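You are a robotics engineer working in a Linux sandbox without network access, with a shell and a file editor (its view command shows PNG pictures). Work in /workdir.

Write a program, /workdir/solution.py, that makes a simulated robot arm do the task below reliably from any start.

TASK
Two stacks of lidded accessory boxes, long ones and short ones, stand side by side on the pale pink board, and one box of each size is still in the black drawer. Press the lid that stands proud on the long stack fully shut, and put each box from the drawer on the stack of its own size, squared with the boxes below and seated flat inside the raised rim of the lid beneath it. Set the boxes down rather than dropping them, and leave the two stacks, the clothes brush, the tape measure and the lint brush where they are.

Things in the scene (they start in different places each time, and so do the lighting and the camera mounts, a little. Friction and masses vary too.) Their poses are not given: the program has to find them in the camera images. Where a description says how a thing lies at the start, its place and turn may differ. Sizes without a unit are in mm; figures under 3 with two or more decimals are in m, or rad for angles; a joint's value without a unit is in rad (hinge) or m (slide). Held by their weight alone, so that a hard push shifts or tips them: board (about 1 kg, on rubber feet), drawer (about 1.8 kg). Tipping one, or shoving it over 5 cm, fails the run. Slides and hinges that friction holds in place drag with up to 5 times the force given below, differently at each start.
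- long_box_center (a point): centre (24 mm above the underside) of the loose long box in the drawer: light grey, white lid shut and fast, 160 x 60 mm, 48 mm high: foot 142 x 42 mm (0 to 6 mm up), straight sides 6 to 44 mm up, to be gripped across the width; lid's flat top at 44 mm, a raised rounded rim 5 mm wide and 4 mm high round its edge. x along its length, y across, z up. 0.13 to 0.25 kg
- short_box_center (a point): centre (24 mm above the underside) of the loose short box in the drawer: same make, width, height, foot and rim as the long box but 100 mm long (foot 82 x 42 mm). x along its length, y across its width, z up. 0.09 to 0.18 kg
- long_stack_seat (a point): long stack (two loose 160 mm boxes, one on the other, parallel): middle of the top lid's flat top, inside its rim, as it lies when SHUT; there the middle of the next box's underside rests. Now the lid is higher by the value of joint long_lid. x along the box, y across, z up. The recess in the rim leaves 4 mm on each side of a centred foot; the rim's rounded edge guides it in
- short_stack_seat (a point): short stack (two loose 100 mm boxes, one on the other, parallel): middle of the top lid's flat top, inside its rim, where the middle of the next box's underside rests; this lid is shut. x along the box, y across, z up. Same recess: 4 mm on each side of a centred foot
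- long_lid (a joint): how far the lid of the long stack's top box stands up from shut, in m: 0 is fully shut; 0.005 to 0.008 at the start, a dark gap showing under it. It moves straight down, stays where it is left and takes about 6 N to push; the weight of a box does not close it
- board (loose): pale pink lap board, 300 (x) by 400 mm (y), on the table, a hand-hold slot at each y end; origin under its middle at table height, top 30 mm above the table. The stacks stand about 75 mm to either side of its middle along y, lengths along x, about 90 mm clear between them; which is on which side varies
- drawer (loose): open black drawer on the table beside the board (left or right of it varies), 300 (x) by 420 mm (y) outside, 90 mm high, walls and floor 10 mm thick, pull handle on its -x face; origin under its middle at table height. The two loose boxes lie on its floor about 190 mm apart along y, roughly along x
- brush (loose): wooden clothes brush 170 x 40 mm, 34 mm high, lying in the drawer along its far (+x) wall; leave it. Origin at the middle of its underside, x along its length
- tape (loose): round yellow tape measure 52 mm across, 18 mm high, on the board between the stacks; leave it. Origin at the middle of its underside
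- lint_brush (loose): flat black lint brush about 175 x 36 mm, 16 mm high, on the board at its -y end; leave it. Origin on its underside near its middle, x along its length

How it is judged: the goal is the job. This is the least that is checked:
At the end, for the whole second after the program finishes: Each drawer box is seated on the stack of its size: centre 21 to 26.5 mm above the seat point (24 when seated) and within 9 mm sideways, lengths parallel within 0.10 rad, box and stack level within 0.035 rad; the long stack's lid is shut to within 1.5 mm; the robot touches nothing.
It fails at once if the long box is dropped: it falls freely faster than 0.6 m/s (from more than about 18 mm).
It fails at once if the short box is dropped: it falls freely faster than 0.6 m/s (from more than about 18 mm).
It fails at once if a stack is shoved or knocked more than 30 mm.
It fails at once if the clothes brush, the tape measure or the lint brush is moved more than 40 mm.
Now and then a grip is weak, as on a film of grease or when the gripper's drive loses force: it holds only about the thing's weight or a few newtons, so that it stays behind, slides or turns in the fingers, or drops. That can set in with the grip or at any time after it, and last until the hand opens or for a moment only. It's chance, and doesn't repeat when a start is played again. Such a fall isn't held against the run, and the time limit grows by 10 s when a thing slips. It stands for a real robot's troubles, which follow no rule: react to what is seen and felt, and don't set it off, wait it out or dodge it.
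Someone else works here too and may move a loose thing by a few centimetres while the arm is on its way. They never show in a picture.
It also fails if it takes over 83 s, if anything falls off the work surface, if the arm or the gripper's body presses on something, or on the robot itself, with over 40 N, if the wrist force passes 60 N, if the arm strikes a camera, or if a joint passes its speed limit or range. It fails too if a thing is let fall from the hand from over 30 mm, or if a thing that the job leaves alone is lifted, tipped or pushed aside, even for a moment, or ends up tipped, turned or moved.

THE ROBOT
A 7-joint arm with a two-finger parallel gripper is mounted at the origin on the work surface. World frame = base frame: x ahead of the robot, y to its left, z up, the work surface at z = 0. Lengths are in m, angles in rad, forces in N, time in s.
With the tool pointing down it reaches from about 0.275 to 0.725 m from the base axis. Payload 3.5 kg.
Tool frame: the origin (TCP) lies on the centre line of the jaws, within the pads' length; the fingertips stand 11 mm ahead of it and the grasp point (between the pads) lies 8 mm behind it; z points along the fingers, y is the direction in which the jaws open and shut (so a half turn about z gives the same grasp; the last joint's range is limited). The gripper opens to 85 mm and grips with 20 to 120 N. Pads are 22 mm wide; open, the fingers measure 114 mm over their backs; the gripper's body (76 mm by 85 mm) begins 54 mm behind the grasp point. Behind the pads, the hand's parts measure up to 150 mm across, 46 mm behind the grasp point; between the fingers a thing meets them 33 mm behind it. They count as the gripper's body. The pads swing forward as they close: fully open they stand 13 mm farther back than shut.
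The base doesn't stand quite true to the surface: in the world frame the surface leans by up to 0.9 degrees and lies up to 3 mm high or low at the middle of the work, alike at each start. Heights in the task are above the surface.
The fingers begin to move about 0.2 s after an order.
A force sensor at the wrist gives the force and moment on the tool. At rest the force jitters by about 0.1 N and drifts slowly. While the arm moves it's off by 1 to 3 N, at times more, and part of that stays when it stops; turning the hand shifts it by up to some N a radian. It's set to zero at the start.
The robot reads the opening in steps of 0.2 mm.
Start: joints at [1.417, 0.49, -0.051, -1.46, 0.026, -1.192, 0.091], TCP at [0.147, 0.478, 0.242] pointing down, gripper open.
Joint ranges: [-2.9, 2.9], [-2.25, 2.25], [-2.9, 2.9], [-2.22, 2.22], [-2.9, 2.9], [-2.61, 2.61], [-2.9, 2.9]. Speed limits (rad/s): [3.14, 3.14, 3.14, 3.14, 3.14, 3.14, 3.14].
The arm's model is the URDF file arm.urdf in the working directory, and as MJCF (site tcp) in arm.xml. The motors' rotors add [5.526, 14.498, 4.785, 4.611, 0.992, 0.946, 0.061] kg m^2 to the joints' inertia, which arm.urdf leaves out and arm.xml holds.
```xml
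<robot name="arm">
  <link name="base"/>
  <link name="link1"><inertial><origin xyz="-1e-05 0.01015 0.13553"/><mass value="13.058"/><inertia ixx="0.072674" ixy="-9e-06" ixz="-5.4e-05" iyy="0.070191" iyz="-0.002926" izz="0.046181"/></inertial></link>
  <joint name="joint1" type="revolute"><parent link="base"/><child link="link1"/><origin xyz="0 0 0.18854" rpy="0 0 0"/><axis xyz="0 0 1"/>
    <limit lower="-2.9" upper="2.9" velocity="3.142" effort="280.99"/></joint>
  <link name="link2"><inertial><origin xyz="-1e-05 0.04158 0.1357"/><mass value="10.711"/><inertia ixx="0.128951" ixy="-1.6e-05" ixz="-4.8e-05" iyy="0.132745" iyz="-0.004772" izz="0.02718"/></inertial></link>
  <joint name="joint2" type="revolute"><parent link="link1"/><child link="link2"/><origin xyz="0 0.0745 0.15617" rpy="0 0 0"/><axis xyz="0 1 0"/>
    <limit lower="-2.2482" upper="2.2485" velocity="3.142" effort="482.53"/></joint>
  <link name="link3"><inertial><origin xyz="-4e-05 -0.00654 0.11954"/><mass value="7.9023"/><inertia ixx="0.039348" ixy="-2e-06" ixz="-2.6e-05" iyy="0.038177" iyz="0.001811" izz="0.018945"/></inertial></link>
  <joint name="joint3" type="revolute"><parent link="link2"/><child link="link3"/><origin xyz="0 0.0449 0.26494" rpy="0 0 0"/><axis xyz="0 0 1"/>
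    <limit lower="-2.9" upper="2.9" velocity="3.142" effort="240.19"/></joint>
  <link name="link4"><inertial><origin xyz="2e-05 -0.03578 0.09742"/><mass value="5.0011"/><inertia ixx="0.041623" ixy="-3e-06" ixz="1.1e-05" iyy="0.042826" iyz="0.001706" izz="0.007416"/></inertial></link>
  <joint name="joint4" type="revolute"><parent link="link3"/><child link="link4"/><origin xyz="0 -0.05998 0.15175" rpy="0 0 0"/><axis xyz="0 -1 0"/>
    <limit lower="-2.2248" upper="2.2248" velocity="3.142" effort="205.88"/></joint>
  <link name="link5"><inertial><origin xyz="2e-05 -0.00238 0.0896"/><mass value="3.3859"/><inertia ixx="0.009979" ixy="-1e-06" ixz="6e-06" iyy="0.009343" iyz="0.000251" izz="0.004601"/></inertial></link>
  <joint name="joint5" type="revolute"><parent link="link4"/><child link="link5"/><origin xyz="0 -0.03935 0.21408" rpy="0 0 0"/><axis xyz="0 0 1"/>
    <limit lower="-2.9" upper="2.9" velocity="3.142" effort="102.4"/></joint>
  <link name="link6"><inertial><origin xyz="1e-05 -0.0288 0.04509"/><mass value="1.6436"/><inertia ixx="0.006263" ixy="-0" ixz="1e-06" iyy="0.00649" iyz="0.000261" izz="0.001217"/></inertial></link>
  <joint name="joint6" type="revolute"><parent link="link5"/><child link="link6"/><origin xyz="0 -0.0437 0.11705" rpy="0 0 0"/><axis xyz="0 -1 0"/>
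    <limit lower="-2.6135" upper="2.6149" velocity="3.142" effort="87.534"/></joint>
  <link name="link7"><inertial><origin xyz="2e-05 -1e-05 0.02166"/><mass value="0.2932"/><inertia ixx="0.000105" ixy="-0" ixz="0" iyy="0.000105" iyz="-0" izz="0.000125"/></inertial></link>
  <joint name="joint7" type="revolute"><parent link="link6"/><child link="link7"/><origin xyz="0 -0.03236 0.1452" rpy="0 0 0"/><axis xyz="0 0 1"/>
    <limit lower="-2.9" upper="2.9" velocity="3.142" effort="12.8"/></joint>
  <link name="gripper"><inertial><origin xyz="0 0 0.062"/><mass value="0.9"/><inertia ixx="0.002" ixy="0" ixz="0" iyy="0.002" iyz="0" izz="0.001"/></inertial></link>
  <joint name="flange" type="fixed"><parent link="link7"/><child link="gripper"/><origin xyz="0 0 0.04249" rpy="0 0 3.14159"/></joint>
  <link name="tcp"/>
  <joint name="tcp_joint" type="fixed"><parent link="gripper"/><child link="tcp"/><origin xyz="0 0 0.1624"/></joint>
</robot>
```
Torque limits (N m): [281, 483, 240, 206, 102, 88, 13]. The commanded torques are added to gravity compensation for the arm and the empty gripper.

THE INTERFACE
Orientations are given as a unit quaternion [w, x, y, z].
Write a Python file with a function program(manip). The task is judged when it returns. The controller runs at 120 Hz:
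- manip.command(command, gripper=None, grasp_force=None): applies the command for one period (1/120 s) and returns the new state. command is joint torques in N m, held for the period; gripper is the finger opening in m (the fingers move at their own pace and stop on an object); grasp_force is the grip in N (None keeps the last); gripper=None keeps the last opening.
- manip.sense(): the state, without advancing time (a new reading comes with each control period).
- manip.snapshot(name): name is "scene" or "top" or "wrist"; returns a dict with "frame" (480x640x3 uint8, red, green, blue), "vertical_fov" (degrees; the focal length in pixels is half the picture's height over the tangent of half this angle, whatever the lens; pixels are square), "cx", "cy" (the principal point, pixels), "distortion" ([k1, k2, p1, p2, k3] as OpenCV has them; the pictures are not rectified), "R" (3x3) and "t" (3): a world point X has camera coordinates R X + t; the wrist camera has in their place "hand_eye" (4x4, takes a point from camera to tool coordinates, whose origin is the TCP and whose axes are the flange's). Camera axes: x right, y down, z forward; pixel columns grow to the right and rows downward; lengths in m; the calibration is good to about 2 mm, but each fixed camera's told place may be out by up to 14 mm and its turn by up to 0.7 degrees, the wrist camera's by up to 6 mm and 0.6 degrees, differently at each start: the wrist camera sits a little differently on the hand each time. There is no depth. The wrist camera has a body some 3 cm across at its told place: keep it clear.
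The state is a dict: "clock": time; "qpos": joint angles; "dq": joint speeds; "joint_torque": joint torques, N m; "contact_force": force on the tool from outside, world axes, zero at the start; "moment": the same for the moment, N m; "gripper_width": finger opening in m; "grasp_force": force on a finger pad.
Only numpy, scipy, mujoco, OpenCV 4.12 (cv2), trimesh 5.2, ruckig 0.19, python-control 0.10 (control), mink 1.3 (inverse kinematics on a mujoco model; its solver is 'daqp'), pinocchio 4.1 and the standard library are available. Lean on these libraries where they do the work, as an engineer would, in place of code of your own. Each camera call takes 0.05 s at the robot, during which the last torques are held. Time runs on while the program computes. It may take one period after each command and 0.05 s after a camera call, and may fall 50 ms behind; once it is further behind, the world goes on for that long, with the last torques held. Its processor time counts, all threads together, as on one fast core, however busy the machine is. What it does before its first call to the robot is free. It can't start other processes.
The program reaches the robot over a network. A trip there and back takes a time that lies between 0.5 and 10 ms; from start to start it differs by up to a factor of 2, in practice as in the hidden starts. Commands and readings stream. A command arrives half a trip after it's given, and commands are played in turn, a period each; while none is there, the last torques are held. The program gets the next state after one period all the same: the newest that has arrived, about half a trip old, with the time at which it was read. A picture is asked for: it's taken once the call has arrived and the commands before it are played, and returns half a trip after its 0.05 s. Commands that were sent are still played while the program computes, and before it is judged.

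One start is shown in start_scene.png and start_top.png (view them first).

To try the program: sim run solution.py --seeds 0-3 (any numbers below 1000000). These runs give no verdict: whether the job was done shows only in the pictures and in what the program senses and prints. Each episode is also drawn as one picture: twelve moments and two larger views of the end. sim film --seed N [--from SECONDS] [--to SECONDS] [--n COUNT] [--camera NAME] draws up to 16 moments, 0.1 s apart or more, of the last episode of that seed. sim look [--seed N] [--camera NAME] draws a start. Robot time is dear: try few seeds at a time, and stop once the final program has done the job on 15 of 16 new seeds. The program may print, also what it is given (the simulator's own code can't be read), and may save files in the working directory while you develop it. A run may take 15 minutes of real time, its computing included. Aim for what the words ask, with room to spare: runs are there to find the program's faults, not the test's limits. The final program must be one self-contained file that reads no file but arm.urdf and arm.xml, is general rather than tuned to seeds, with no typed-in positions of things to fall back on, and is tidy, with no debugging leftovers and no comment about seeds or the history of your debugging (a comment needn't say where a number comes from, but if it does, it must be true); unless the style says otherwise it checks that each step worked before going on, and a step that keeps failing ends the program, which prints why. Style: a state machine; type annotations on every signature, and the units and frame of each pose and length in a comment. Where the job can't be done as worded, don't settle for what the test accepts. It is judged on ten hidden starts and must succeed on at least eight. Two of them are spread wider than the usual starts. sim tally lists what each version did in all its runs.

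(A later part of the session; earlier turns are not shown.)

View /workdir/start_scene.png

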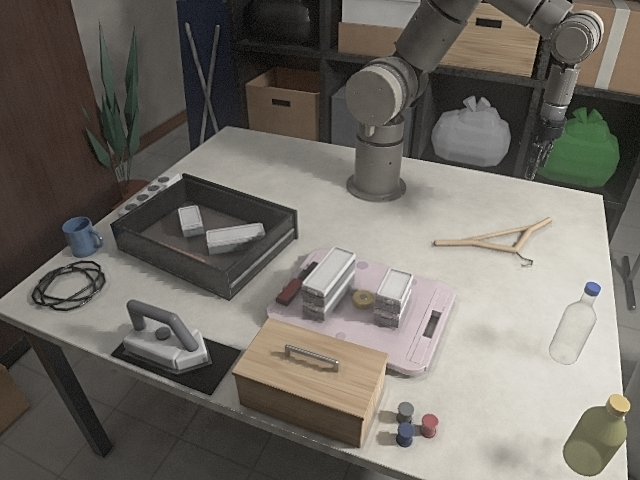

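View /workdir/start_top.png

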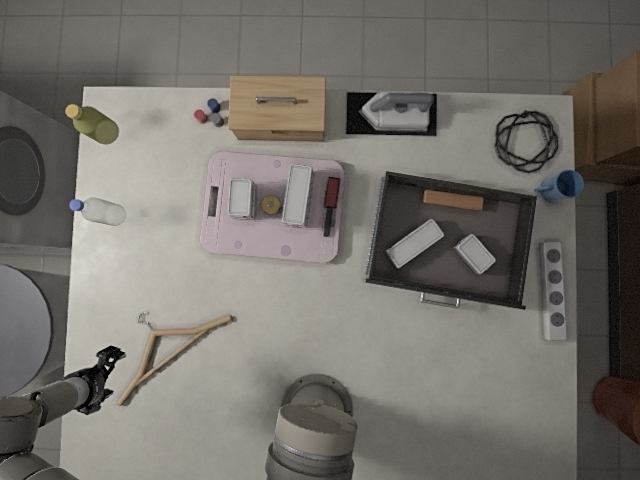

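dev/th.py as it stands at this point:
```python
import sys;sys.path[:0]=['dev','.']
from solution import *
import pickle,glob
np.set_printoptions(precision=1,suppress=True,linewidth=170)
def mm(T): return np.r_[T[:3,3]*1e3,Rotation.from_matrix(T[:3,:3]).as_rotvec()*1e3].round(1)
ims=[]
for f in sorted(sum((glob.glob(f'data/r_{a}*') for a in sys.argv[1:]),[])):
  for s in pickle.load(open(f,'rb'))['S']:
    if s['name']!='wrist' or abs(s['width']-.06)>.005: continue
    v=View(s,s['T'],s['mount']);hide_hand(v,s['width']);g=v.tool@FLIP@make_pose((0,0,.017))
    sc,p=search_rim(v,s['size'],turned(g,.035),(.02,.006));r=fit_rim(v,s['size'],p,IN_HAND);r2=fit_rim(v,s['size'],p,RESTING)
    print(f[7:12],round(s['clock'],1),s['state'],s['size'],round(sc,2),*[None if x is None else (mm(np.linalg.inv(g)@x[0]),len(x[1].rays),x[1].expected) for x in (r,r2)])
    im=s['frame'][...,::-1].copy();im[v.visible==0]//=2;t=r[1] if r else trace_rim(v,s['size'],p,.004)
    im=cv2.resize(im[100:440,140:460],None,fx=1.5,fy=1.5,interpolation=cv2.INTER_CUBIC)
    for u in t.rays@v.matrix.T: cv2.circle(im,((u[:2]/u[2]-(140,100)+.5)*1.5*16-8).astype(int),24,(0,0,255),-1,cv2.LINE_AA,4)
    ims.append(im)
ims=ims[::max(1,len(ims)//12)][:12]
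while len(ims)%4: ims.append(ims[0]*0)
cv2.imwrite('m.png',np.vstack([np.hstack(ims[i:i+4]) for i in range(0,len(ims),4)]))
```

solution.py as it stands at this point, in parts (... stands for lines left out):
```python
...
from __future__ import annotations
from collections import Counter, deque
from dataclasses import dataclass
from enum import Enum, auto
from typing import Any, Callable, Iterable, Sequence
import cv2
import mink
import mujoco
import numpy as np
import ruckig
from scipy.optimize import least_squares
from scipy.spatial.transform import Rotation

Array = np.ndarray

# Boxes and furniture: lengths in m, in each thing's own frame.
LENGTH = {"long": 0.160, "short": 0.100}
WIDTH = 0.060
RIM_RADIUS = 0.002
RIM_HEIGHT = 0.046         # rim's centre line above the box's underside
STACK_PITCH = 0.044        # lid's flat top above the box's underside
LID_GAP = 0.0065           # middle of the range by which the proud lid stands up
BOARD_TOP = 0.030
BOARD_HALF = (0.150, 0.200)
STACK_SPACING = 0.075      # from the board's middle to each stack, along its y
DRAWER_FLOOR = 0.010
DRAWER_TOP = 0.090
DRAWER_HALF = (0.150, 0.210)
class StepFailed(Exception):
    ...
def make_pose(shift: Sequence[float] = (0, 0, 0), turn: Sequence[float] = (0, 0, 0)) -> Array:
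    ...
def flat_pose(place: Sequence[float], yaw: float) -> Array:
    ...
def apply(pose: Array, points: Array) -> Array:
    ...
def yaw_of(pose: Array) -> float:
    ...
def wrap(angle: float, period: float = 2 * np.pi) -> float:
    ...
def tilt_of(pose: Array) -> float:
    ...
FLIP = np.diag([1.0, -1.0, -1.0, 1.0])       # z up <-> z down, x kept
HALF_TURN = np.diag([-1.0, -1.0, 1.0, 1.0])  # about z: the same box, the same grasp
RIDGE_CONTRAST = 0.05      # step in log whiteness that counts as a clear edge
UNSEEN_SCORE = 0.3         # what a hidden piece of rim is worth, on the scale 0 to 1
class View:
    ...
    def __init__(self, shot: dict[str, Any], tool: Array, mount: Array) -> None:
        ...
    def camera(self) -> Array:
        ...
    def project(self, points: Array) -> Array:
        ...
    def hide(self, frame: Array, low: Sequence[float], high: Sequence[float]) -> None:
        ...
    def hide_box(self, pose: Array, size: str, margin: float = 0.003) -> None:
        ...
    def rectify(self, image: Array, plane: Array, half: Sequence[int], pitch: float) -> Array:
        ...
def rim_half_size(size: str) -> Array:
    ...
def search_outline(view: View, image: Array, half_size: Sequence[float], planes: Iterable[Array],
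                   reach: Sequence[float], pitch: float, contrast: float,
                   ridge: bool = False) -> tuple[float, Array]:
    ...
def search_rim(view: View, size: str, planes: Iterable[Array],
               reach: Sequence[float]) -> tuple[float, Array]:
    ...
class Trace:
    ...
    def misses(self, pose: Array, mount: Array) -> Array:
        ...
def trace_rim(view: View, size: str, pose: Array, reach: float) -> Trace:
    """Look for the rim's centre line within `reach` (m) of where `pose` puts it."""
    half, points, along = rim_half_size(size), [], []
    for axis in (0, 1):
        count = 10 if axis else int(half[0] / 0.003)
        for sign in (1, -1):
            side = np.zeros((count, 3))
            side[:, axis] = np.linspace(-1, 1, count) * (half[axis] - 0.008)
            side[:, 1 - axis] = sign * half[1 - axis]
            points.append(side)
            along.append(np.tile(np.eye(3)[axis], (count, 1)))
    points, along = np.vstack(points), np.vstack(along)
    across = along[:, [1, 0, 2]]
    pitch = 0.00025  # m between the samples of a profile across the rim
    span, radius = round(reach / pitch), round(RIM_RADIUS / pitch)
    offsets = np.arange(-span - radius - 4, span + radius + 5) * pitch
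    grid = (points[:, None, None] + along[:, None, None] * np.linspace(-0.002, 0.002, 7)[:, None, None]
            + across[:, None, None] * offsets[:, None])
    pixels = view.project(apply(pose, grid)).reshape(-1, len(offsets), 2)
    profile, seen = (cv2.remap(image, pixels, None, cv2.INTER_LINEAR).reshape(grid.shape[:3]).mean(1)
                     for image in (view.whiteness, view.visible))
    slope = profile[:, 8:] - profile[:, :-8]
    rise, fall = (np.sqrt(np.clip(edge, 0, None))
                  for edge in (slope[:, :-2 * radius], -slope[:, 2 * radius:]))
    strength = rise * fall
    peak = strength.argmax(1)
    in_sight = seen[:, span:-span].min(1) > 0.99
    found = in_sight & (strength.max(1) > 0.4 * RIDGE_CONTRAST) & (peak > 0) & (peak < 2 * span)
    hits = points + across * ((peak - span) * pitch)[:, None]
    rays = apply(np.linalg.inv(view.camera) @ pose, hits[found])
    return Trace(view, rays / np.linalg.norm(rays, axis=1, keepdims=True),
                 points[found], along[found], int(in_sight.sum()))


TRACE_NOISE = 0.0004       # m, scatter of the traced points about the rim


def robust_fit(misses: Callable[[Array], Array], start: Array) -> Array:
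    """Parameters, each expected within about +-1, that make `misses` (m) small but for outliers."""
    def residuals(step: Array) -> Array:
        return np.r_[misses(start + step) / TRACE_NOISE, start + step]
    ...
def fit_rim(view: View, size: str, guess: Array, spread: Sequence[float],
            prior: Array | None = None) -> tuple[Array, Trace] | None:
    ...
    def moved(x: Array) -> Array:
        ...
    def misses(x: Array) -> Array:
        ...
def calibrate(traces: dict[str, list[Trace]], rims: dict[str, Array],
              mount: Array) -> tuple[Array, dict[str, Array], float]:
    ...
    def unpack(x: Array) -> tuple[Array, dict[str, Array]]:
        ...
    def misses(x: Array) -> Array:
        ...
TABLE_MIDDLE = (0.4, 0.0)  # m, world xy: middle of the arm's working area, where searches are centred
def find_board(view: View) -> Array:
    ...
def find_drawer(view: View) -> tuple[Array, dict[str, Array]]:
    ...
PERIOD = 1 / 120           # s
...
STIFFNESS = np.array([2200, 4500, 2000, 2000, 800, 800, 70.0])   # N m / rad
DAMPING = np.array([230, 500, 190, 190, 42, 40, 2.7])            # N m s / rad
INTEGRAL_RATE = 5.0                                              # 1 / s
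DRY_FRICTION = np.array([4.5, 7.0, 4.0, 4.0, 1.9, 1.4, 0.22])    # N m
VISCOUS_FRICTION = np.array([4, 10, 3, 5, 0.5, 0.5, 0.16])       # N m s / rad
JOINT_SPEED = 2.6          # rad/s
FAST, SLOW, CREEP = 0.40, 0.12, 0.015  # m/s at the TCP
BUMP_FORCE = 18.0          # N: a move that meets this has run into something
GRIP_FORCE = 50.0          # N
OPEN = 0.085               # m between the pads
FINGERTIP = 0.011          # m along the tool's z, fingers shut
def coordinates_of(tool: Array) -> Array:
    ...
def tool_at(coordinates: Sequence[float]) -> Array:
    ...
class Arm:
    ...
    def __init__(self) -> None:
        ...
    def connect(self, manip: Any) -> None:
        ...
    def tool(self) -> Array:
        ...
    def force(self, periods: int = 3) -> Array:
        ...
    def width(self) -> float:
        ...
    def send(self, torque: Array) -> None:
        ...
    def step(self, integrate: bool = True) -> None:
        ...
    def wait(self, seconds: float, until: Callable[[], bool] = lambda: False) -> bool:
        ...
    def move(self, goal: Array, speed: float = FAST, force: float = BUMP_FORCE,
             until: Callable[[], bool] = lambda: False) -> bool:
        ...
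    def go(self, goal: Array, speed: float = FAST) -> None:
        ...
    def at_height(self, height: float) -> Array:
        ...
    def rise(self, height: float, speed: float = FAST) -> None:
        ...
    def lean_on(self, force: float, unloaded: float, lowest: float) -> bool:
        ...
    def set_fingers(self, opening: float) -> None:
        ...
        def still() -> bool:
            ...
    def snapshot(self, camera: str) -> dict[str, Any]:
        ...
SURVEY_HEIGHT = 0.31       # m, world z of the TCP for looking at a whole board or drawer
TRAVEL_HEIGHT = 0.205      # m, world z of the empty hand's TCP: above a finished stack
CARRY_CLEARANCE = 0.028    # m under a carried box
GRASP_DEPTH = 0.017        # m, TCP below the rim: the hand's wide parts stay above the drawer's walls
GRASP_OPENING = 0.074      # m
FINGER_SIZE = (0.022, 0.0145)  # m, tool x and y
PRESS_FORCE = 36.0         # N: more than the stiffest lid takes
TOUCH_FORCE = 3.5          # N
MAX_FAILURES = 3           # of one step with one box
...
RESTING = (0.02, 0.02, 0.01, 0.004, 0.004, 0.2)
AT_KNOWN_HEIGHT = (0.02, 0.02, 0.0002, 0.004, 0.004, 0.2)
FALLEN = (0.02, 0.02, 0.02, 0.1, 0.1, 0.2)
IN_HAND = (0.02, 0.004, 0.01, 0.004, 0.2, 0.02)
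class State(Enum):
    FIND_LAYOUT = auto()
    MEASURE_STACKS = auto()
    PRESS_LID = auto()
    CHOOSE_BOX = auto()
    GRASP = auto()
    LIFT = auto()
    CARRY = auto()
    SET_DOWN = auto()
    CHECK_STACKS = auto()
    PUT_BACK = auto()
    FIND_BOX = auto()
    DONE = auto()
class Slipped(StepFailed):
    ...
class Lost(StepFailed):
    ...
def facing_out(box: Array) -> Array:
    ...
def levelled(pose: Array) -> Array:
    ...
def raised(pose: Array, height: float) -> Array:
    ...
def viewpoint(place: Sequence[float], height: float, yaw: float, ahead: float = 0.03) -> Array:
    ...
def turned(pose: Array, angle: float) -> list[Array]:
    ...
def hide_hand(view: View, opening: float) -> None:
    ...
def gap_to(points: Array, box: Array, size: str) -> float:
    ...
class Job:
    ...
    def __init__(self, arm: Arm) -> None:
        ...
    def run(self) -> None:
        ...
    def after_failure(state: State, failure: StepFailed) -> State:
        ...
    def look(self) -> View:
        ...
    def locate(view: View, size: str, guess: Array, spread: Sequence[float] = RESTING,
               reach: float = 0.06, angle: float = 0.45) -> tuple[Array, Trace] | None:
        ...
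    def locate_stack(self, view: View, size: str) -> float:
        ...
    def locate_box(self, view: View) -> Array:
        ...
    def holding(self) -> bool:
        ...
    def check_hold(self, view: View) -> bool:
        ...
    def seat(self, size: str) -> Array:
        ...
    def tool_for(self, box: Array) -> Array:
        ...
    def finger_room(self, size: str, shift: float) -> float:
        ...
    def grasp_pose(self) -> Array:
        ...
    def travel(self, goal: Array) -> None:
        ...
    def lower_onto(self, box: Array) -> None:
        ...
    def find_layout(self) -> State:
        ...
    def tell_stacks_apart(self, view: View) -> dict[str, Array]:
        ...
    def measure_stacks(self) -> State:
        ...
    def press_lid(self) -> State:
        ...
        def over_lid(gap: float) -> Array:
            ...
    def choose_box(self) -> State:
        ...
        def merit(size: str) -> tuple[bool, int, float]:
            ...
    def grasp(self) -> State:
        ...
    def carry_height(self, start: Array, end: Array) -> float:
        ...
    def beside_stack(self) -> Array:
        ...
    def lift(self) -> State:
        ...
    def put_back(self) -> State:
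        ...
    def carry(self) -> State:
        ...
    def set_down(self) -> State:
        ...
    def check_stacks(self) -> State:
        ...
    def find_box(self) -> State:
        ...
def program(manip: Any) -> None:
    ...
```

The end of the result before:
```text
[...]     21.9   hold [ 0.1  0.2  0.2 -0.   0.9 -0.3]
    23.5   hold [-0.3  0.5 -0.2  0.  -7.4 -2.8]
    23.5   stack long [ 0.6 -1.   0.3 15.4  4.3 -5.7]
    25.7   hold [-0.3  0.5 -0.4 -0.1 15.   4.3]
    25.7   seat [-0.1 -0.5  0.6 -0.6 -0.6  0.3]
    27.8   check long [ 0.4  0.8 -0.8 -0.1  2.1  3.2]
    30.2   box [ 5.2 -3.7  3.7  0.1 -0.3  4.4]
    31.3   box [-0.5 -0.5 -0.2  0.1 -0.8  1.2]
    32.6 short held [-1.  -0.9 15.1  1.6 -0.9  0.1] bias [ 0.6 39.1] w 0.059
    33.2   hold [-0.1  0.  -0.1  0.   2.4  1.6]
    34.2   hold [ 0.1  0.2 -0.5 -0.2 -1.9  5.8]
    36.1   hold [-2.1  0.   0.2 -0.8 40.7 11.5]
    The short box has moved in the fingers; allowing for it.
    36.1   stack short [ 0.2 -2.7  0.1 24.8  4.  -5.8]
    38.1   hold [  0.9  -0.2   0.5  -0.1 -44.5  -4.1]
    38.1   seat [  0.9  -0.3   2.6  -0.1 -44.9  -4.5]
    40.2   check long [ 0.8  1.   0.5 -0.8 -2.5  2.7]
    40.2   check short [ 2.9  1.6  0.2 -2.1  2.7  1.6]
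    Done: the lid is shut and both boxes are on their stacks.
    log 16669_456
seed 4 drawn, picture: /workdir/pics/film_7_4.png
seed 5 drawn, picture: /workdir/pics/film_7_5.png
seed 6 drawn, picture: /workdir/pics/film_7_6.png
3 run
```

```bash
cd /workdir; python3 dev/th.py 16669 16668 >/dev/null; cat > dev/tp.py <<'E'
import sys;sys.path[:0]=['dev','.']
from solution import *
import pickle,glob
import matplotlib;matplotlib.use('Agg');import matplotlib.pyplot as P
f_,x=P.subplots(3,4,figsize=(20,13))
for f in sorted(glob.glob('data/r_166*')):
  for s in pickle.load(open(f,'rb'))['S']:
    if s['name']!='wrist' or s['state'] not in('grasp','carry','set_down','press_lid'):continue
    v=View(s,s['T'],s['mount']);k=s['size'];held=abs(s['width']-.06)<.005
    if held: g=v.tool@FLIP@make_pose((0,0,.017))
    elif s['state']=='press_lid':g=facing_out(s['stacks']['long'])
    else: g=s['boxes'][k]
    r=Job.locate(v,k,g)
    if r is None: continue
    row=0 if held else 1 if s['state']=='grasp' else 2
    h=rim_half_size(k);o=np.arange(-7,7,.1)*1e-3;a=np.linspace(.02,h[0]-.008,20);b=np.linspace(-.018,.018,20)
    for j,(pts,n) in enumerate([(np.c_[a,a*0+h[1]],(0,1)),(np.c_[a,a*0-h[1]],(0,-1)),(np.c_[b*0+h[0],b],(1,0)),(np.c_[b*0-h[0],b],(-1,0))]):
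        if held and j==3: continue
        G=pts[:,None]+o[:,None]*n;G=np.dstack([G,G[...,0]*0]);pr=cv2.remap(s['frame'][...,1].astype(np.float32),v.project(apply(r[0],G)),None,cv2.INTER_LINEAR).mean(0)
        x[row,j].plot(o*1e3,pr,lw=.8);x[row,j].grid(True)
P.tight_layout();P.savefig('m1.png')
E
python3 dev/tp.py
```

View /workdir/m1.png

View /workdir/m.png

View /workdir/pics/film_7_6.png

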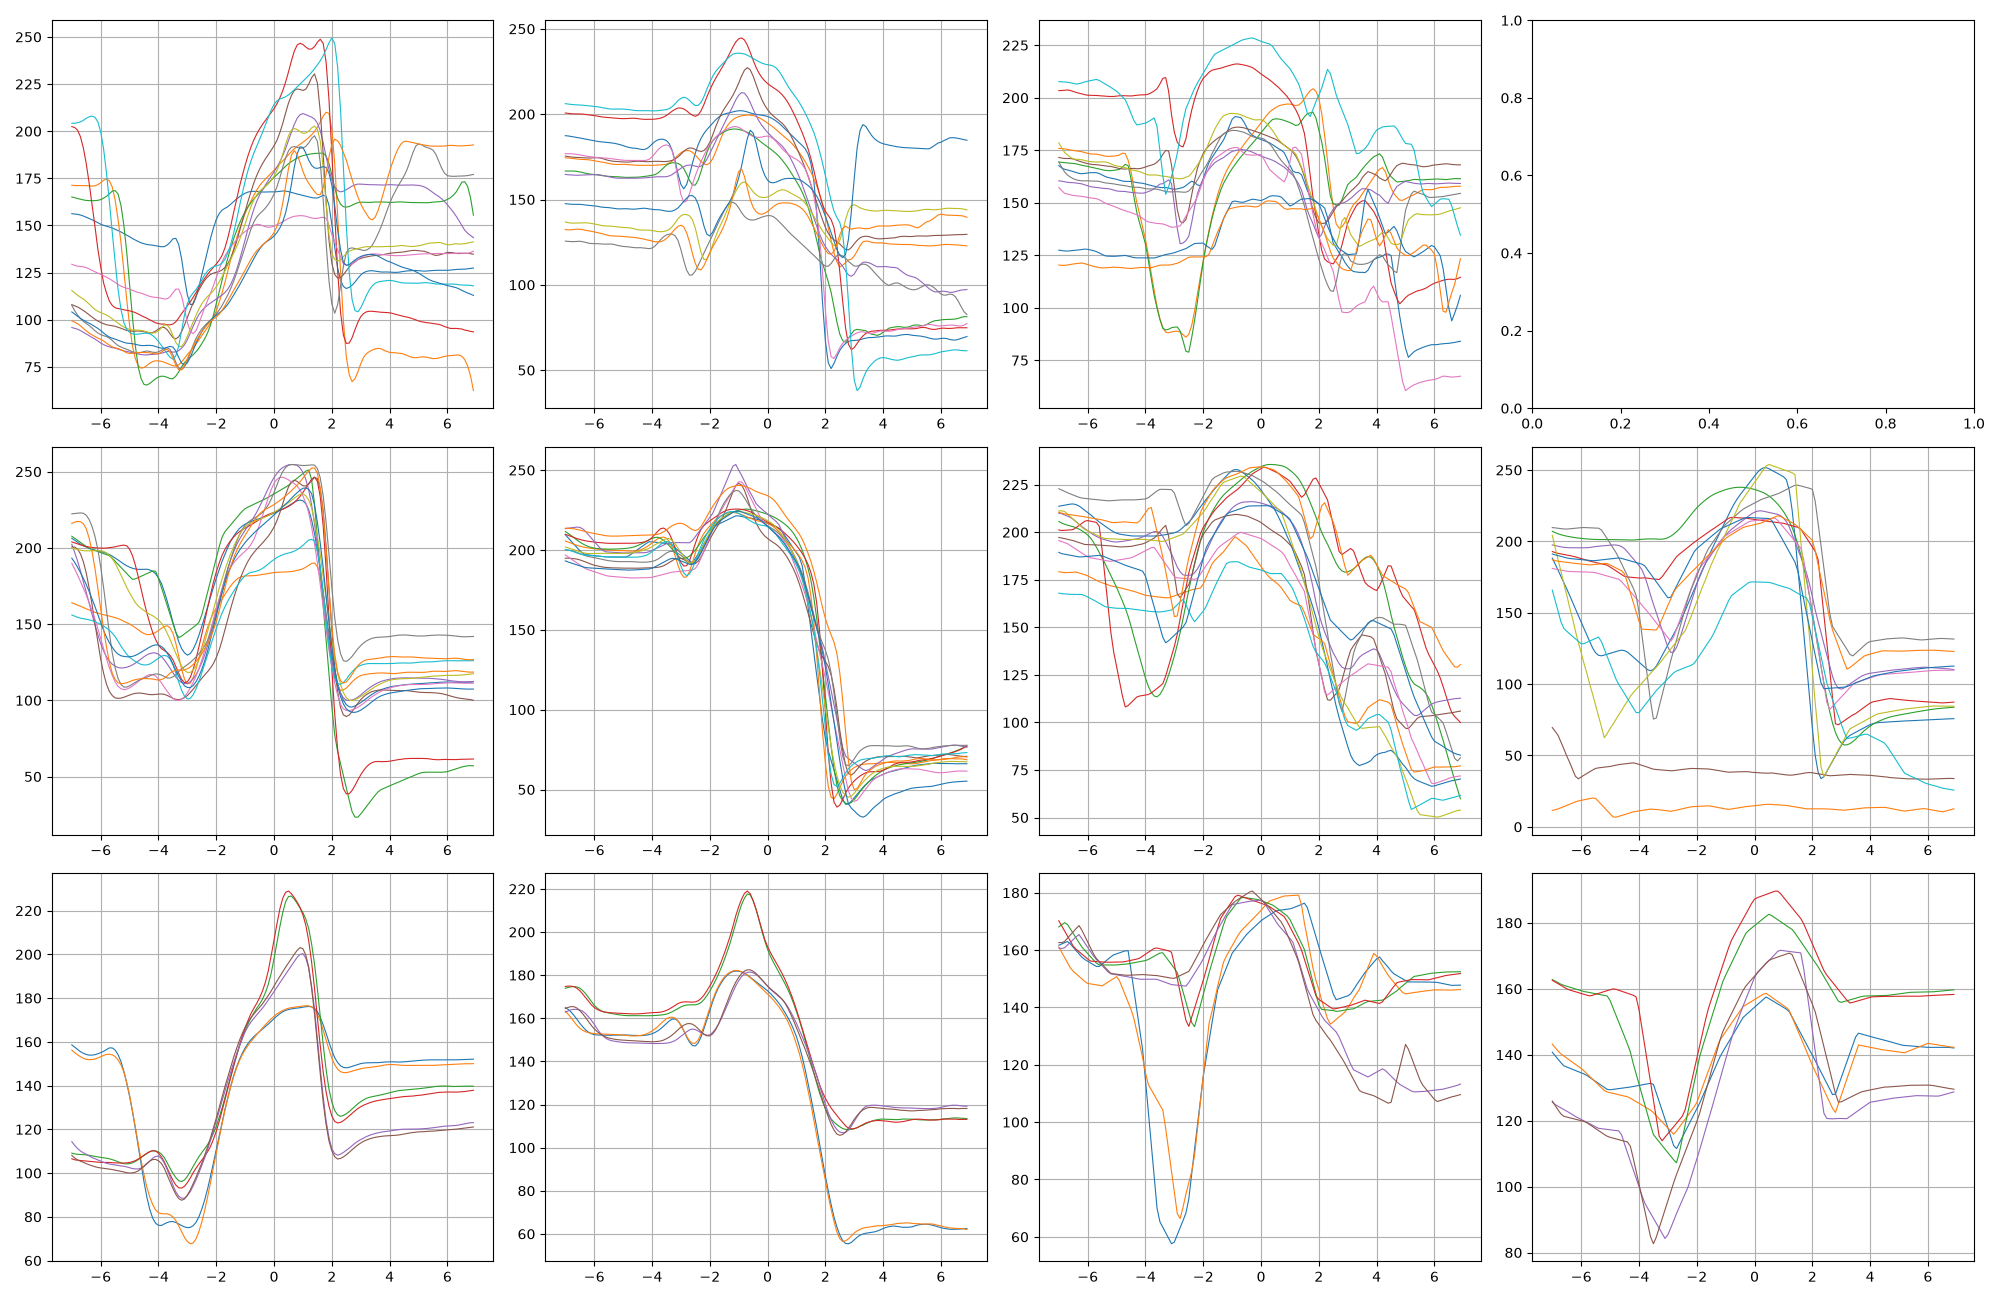

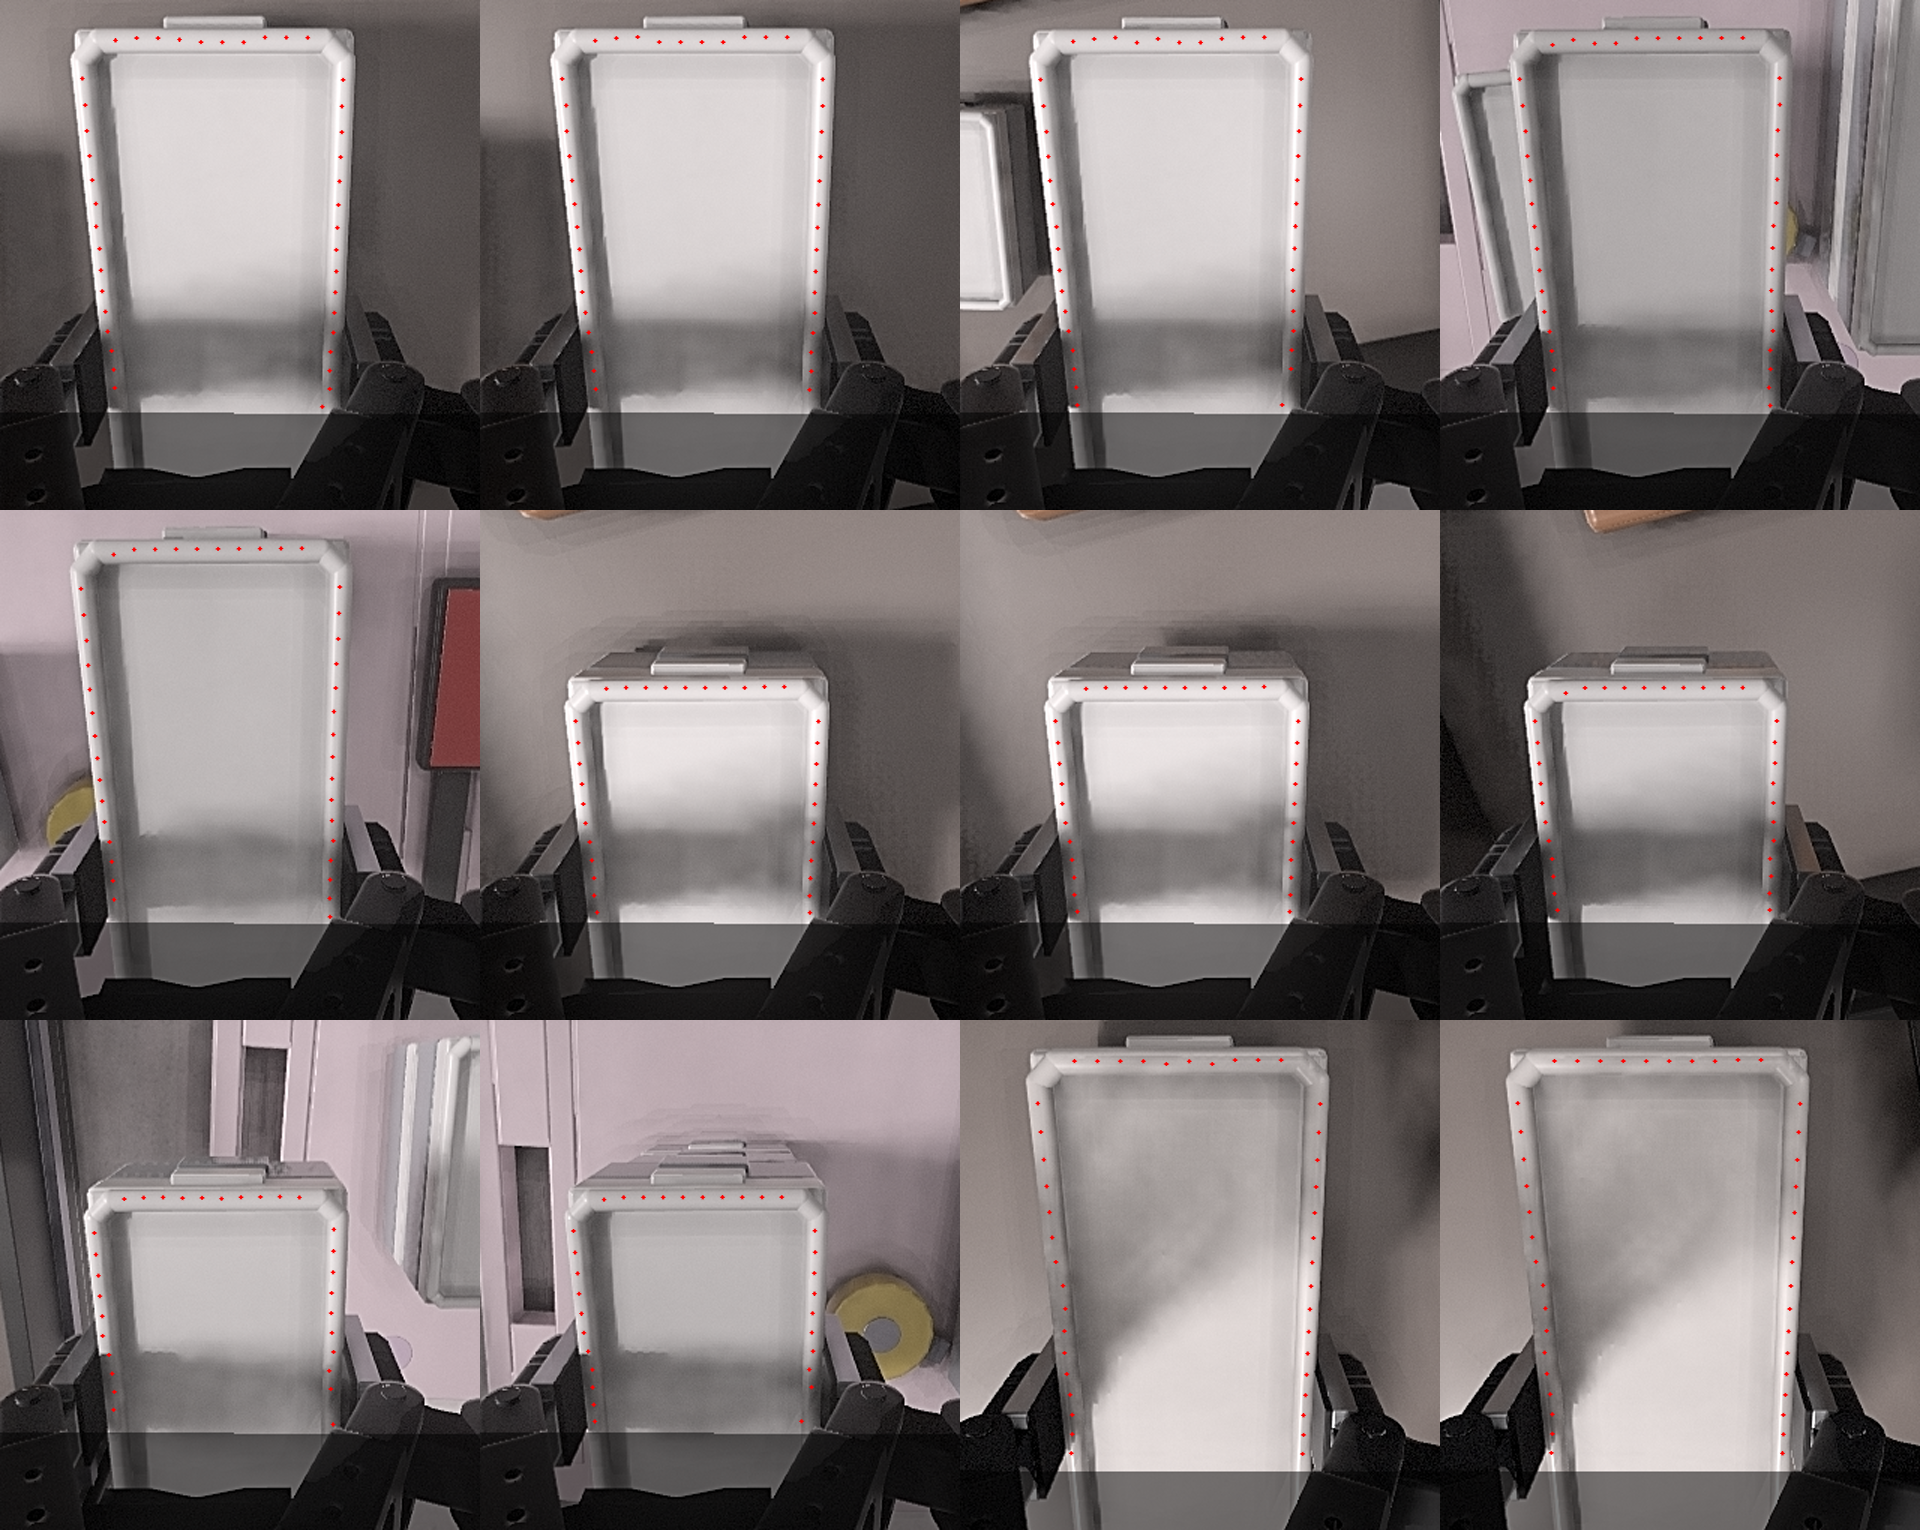

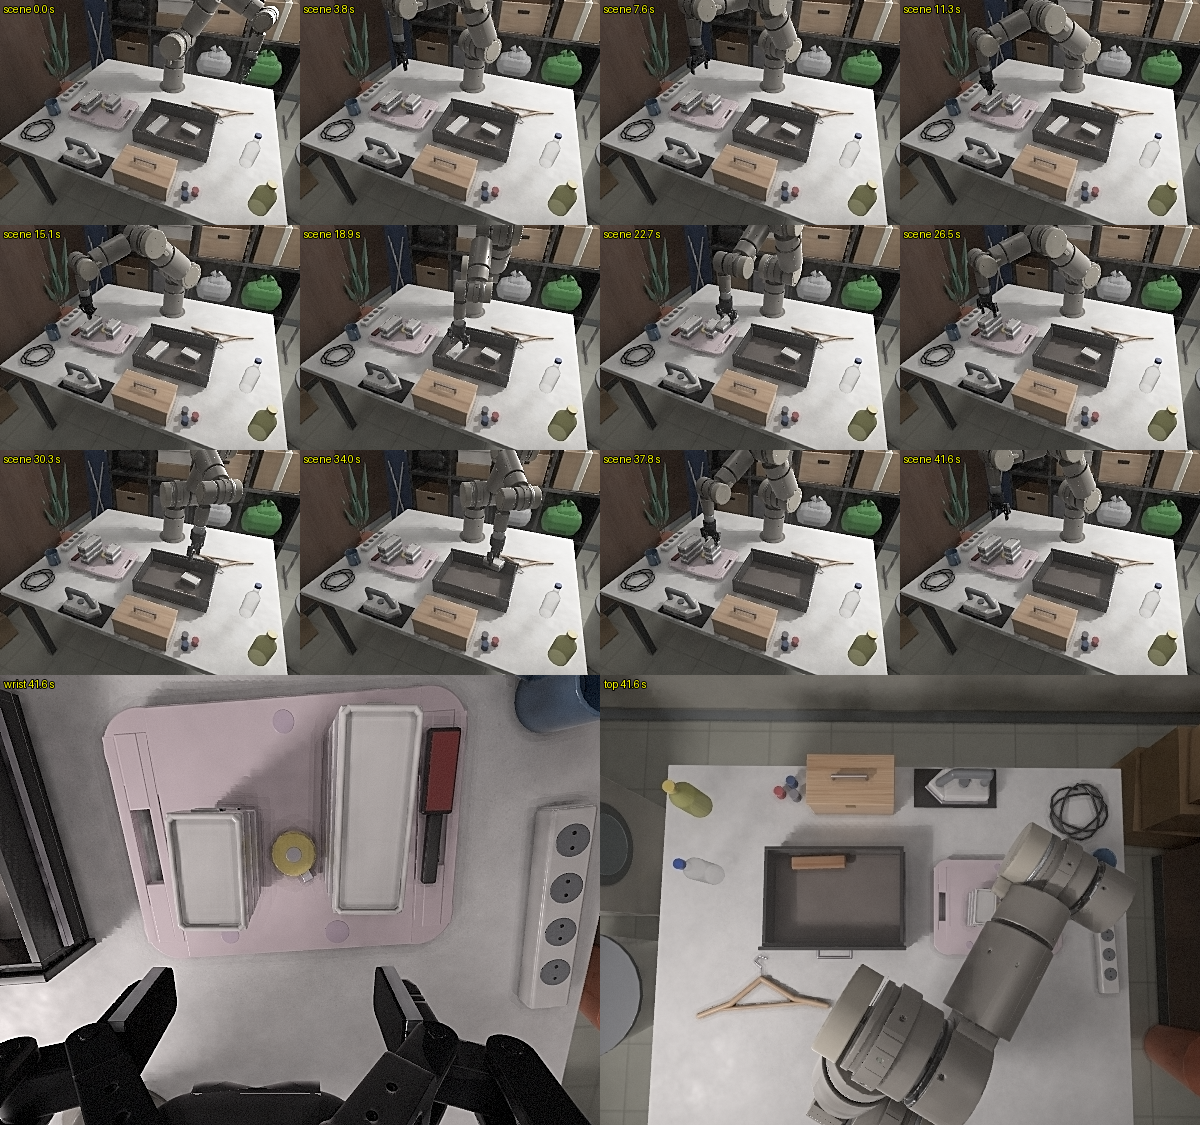

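```bash
cd /workdir; cat > dev/te.py <<'E'
import sys,pickle,glob,types,numpy as np,multiprocessing as mp
src=open('solution.py').read()
def variant(r,hw,mode,win,lin=False,noise=.0004):
    s=src.replace('RIM_RADIUS = 0.002\n',f'RIM_RADIUS = {r}\n').replace('RIM_HEIGHT = 0.046 ',f'RIM_HEIGHT = {.048-r} ').replace('TRACE_NOISE = 0.0004',f'TRACE_NOISE = {noise}')
    if lin: s=s.replace("    slope = profile[:, 8:]","    profile=np.exp(profile-profile.mean(1,keepdims=True))\n    slope = profile[:, 8:]")
    if mode:
        s=s.replace("    hits = points + across * ((peak - span) * pitch)[:, None]\n",f'''    out=np.sign((points*across).sum(1))
    fine=np.arange(-{win},{win}+1e-9,.0001)
    c=points+across*((peak-span)*pitch+out*RIM_RADIUS)[:,None]
    def samp(d):
        g=c[:,None,None]+along[:,None,None]*np.linspace(-.002,.002,7)[:,None,None]+(across*out[:,None])[:,None,None]*(fine+d)[:,None]
        return cv2.remap(np.exp(view.log_rgb[...,1]),view.project(apply(pose,g)).reshape(-1,len(fine),2),None,cv2.INTER_CUBIC).reshape(g.shape[:3]).mean(1)
    gr=samp(-{hw})-samp({hw})
    gr=abs(gr) if {mode}==2 else gr
    k=gr.argmax(1)
    hits=c+across*(out*(fine[k]-RIM_RADIUS))[:,None]
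''')
    m=types.ModuleType('v');sys.modules['v']=m;exec(s,m.__dict__);return m
def ev(a):
    m=variant(*a);R=m.Rotation;hand={'long':[],'short':[]};side=[];per=[];miss=[];chk=[];dz=[]
    def mm(T): return np.r_[T[:3,3]*1e3,R.from_matrix(T[:3,:3]).as_rotvec()*1e3]
    for f in sorted(glob.glob('data/r_1[6]*')):
        S=[s for s in pickle.load(open(f,'rb'))['S'] if s['name']=='wrist'];tr={'long':[],'short':[]};rims=dict(S[3]['stacks'])
        def V(s,mt):
            v=m.View(s,s['T'],mt);m.hide_hand(v,s['width']);return v
        for s in S[:3]:
            for k in tr:
                r=m.Job.locate(V(s,s['mount']),k,rims[k],reach=.015,angle=.035)
                if r: tr[k].append(r[1])
        mt,rims,ms=m.calibrate(tr,rims,S[0]['mount']);miss.append(ms*1e3);ref=None
        for s in S[3:]:
            v=V(s,mt);k=s['size'];h=abs(s['width']-.06)<.005
            if s is S[3]: r=m.Job.locate(v,'long',rims['long'],reach=.01,angle=0);per.append(mm(np.linalg.inv(rims['long'])@r[0]))
            if s['state']=='grasp' and not h: box=m.Job.locate(v,k,s['boxes'][k],reach=.03,angle=.1)[0];ref=None
            if h:
                if ref is None: ref=np.linalg.inv(v.tool)@box
                r=m.fit_rim(v,k,v.tool@ref,m.IN_HAND)
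                if r: hand[k].append(mm(np.linalg.inv(v.tool@ref)@r[0]))
                else: print('fail')
            if s['state']=='carry':
                v.hide_box(v.tool@ref,k);g=m.facing_out(m.raised(rims[k],-.007*(k=='long')));r=m.Job.locate(v,k,g,reach=.01,angle=0);side.append(mm(np.linalg.inv(g)@r[0]))
    rms=lambda x:np.sqrt(np.mean(np.square(x),0)).round(1)
    return f"{a} miss {np.mean(miss):.2f}\n   "+' '.join(f"{k} {np.mean(x,0)[[0,2,4]].round(1)}±{np.std(x,0)[[0,2,4]].round(1)}" for k,x in hand.items())+f" press {rms(per)[:3]} side {rms(side)[[0,1,2,5]]}"
np.set_printoptions(suppress=True)
with mp.Pool(4) as p:
    for x in p.map(ev,[(.002,0,0,0),(.0025,0,0,0),(.0025,0,0,0,True),(.00225,0,0,0,True),(.0025,.0003,1,.001),(.0025,.0003,2,.001),(.0025,.0003,2,.0015),(.0025,.0003,1,.001,True),(.0025,.0003,2,.001,True),(.0025,.0003,2,.0007,True),(.0025,.0003,2,.001,True,.0008),(.002,.0003,2,.0012,True)]):print(x)
E
OMP_NUM_THREADS=1 python3 dev/te.py
```

```text
multiprocessing.pool.RemoteTraceback: 
"""
Traceback (most recent call last):
  File "/workdir/dev/te.py", line 41, in ev
    v.hide_box(v.tool@ref,k);g=m.facing_out(m.raised(rims[k],-.007*(k=='long')));r=m.Job.locate(v,k,g,reach=.01,angle=0);side.append(mm(np.linalg.inv(g)@r[0]))
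                                                                                                                                                         ~^^^
TypeError: 'NoneType' object is not subscriptable
"""

The above exception was the direct cause of the following exception:

Traceback (most recent call last):
  File "/workdir/dev/te.py", line 46, in <module>
    for x in p.map(ev,[(.002,0,0,0),(.0025,0,0,0),(.0025,0,0,0,True),(.00225,0,0,0,True),(.0025,.0003,1,.001),(.0025,.0003,2,.001),(.0025,.0003,2,.0015),(.0025,.0003,1,.001,True),(.0025,.0003,2,.001,True),(.0025,.0003,2,.0007,True),(.0025,.0003,2,.001,True,.0008),(.002,.0003,2,.0012,True)]):print(x)
             ~~~~~^^^^^^^^^^^^^^^^^^^^^^^^^^^^^^^^^^^^^^^^^^^^^^^^^^^^^^^^^^^^^^^^^^^^^^^^^^^^^^^^^^^^^^^^^^^^^^^^^^^^^^^^^^^^^^^^^^^^^^^^^^^^^^^^^^^^^^^^^^^^^^^^^^^^^^^^^^^^^^^^^^^^^^^^^^^^^^^^^^^^^^^^^^^^^^^^^^^^^^^^^^^^^^^^^^^^^^^^^^^^^^^^^^^^^^^^^^^^^^^^^^^^^^^^^^^^^^^^^^^^^^^^^^^^^^^^^
TypeError: 'NoneType' object is not subscriptable
```

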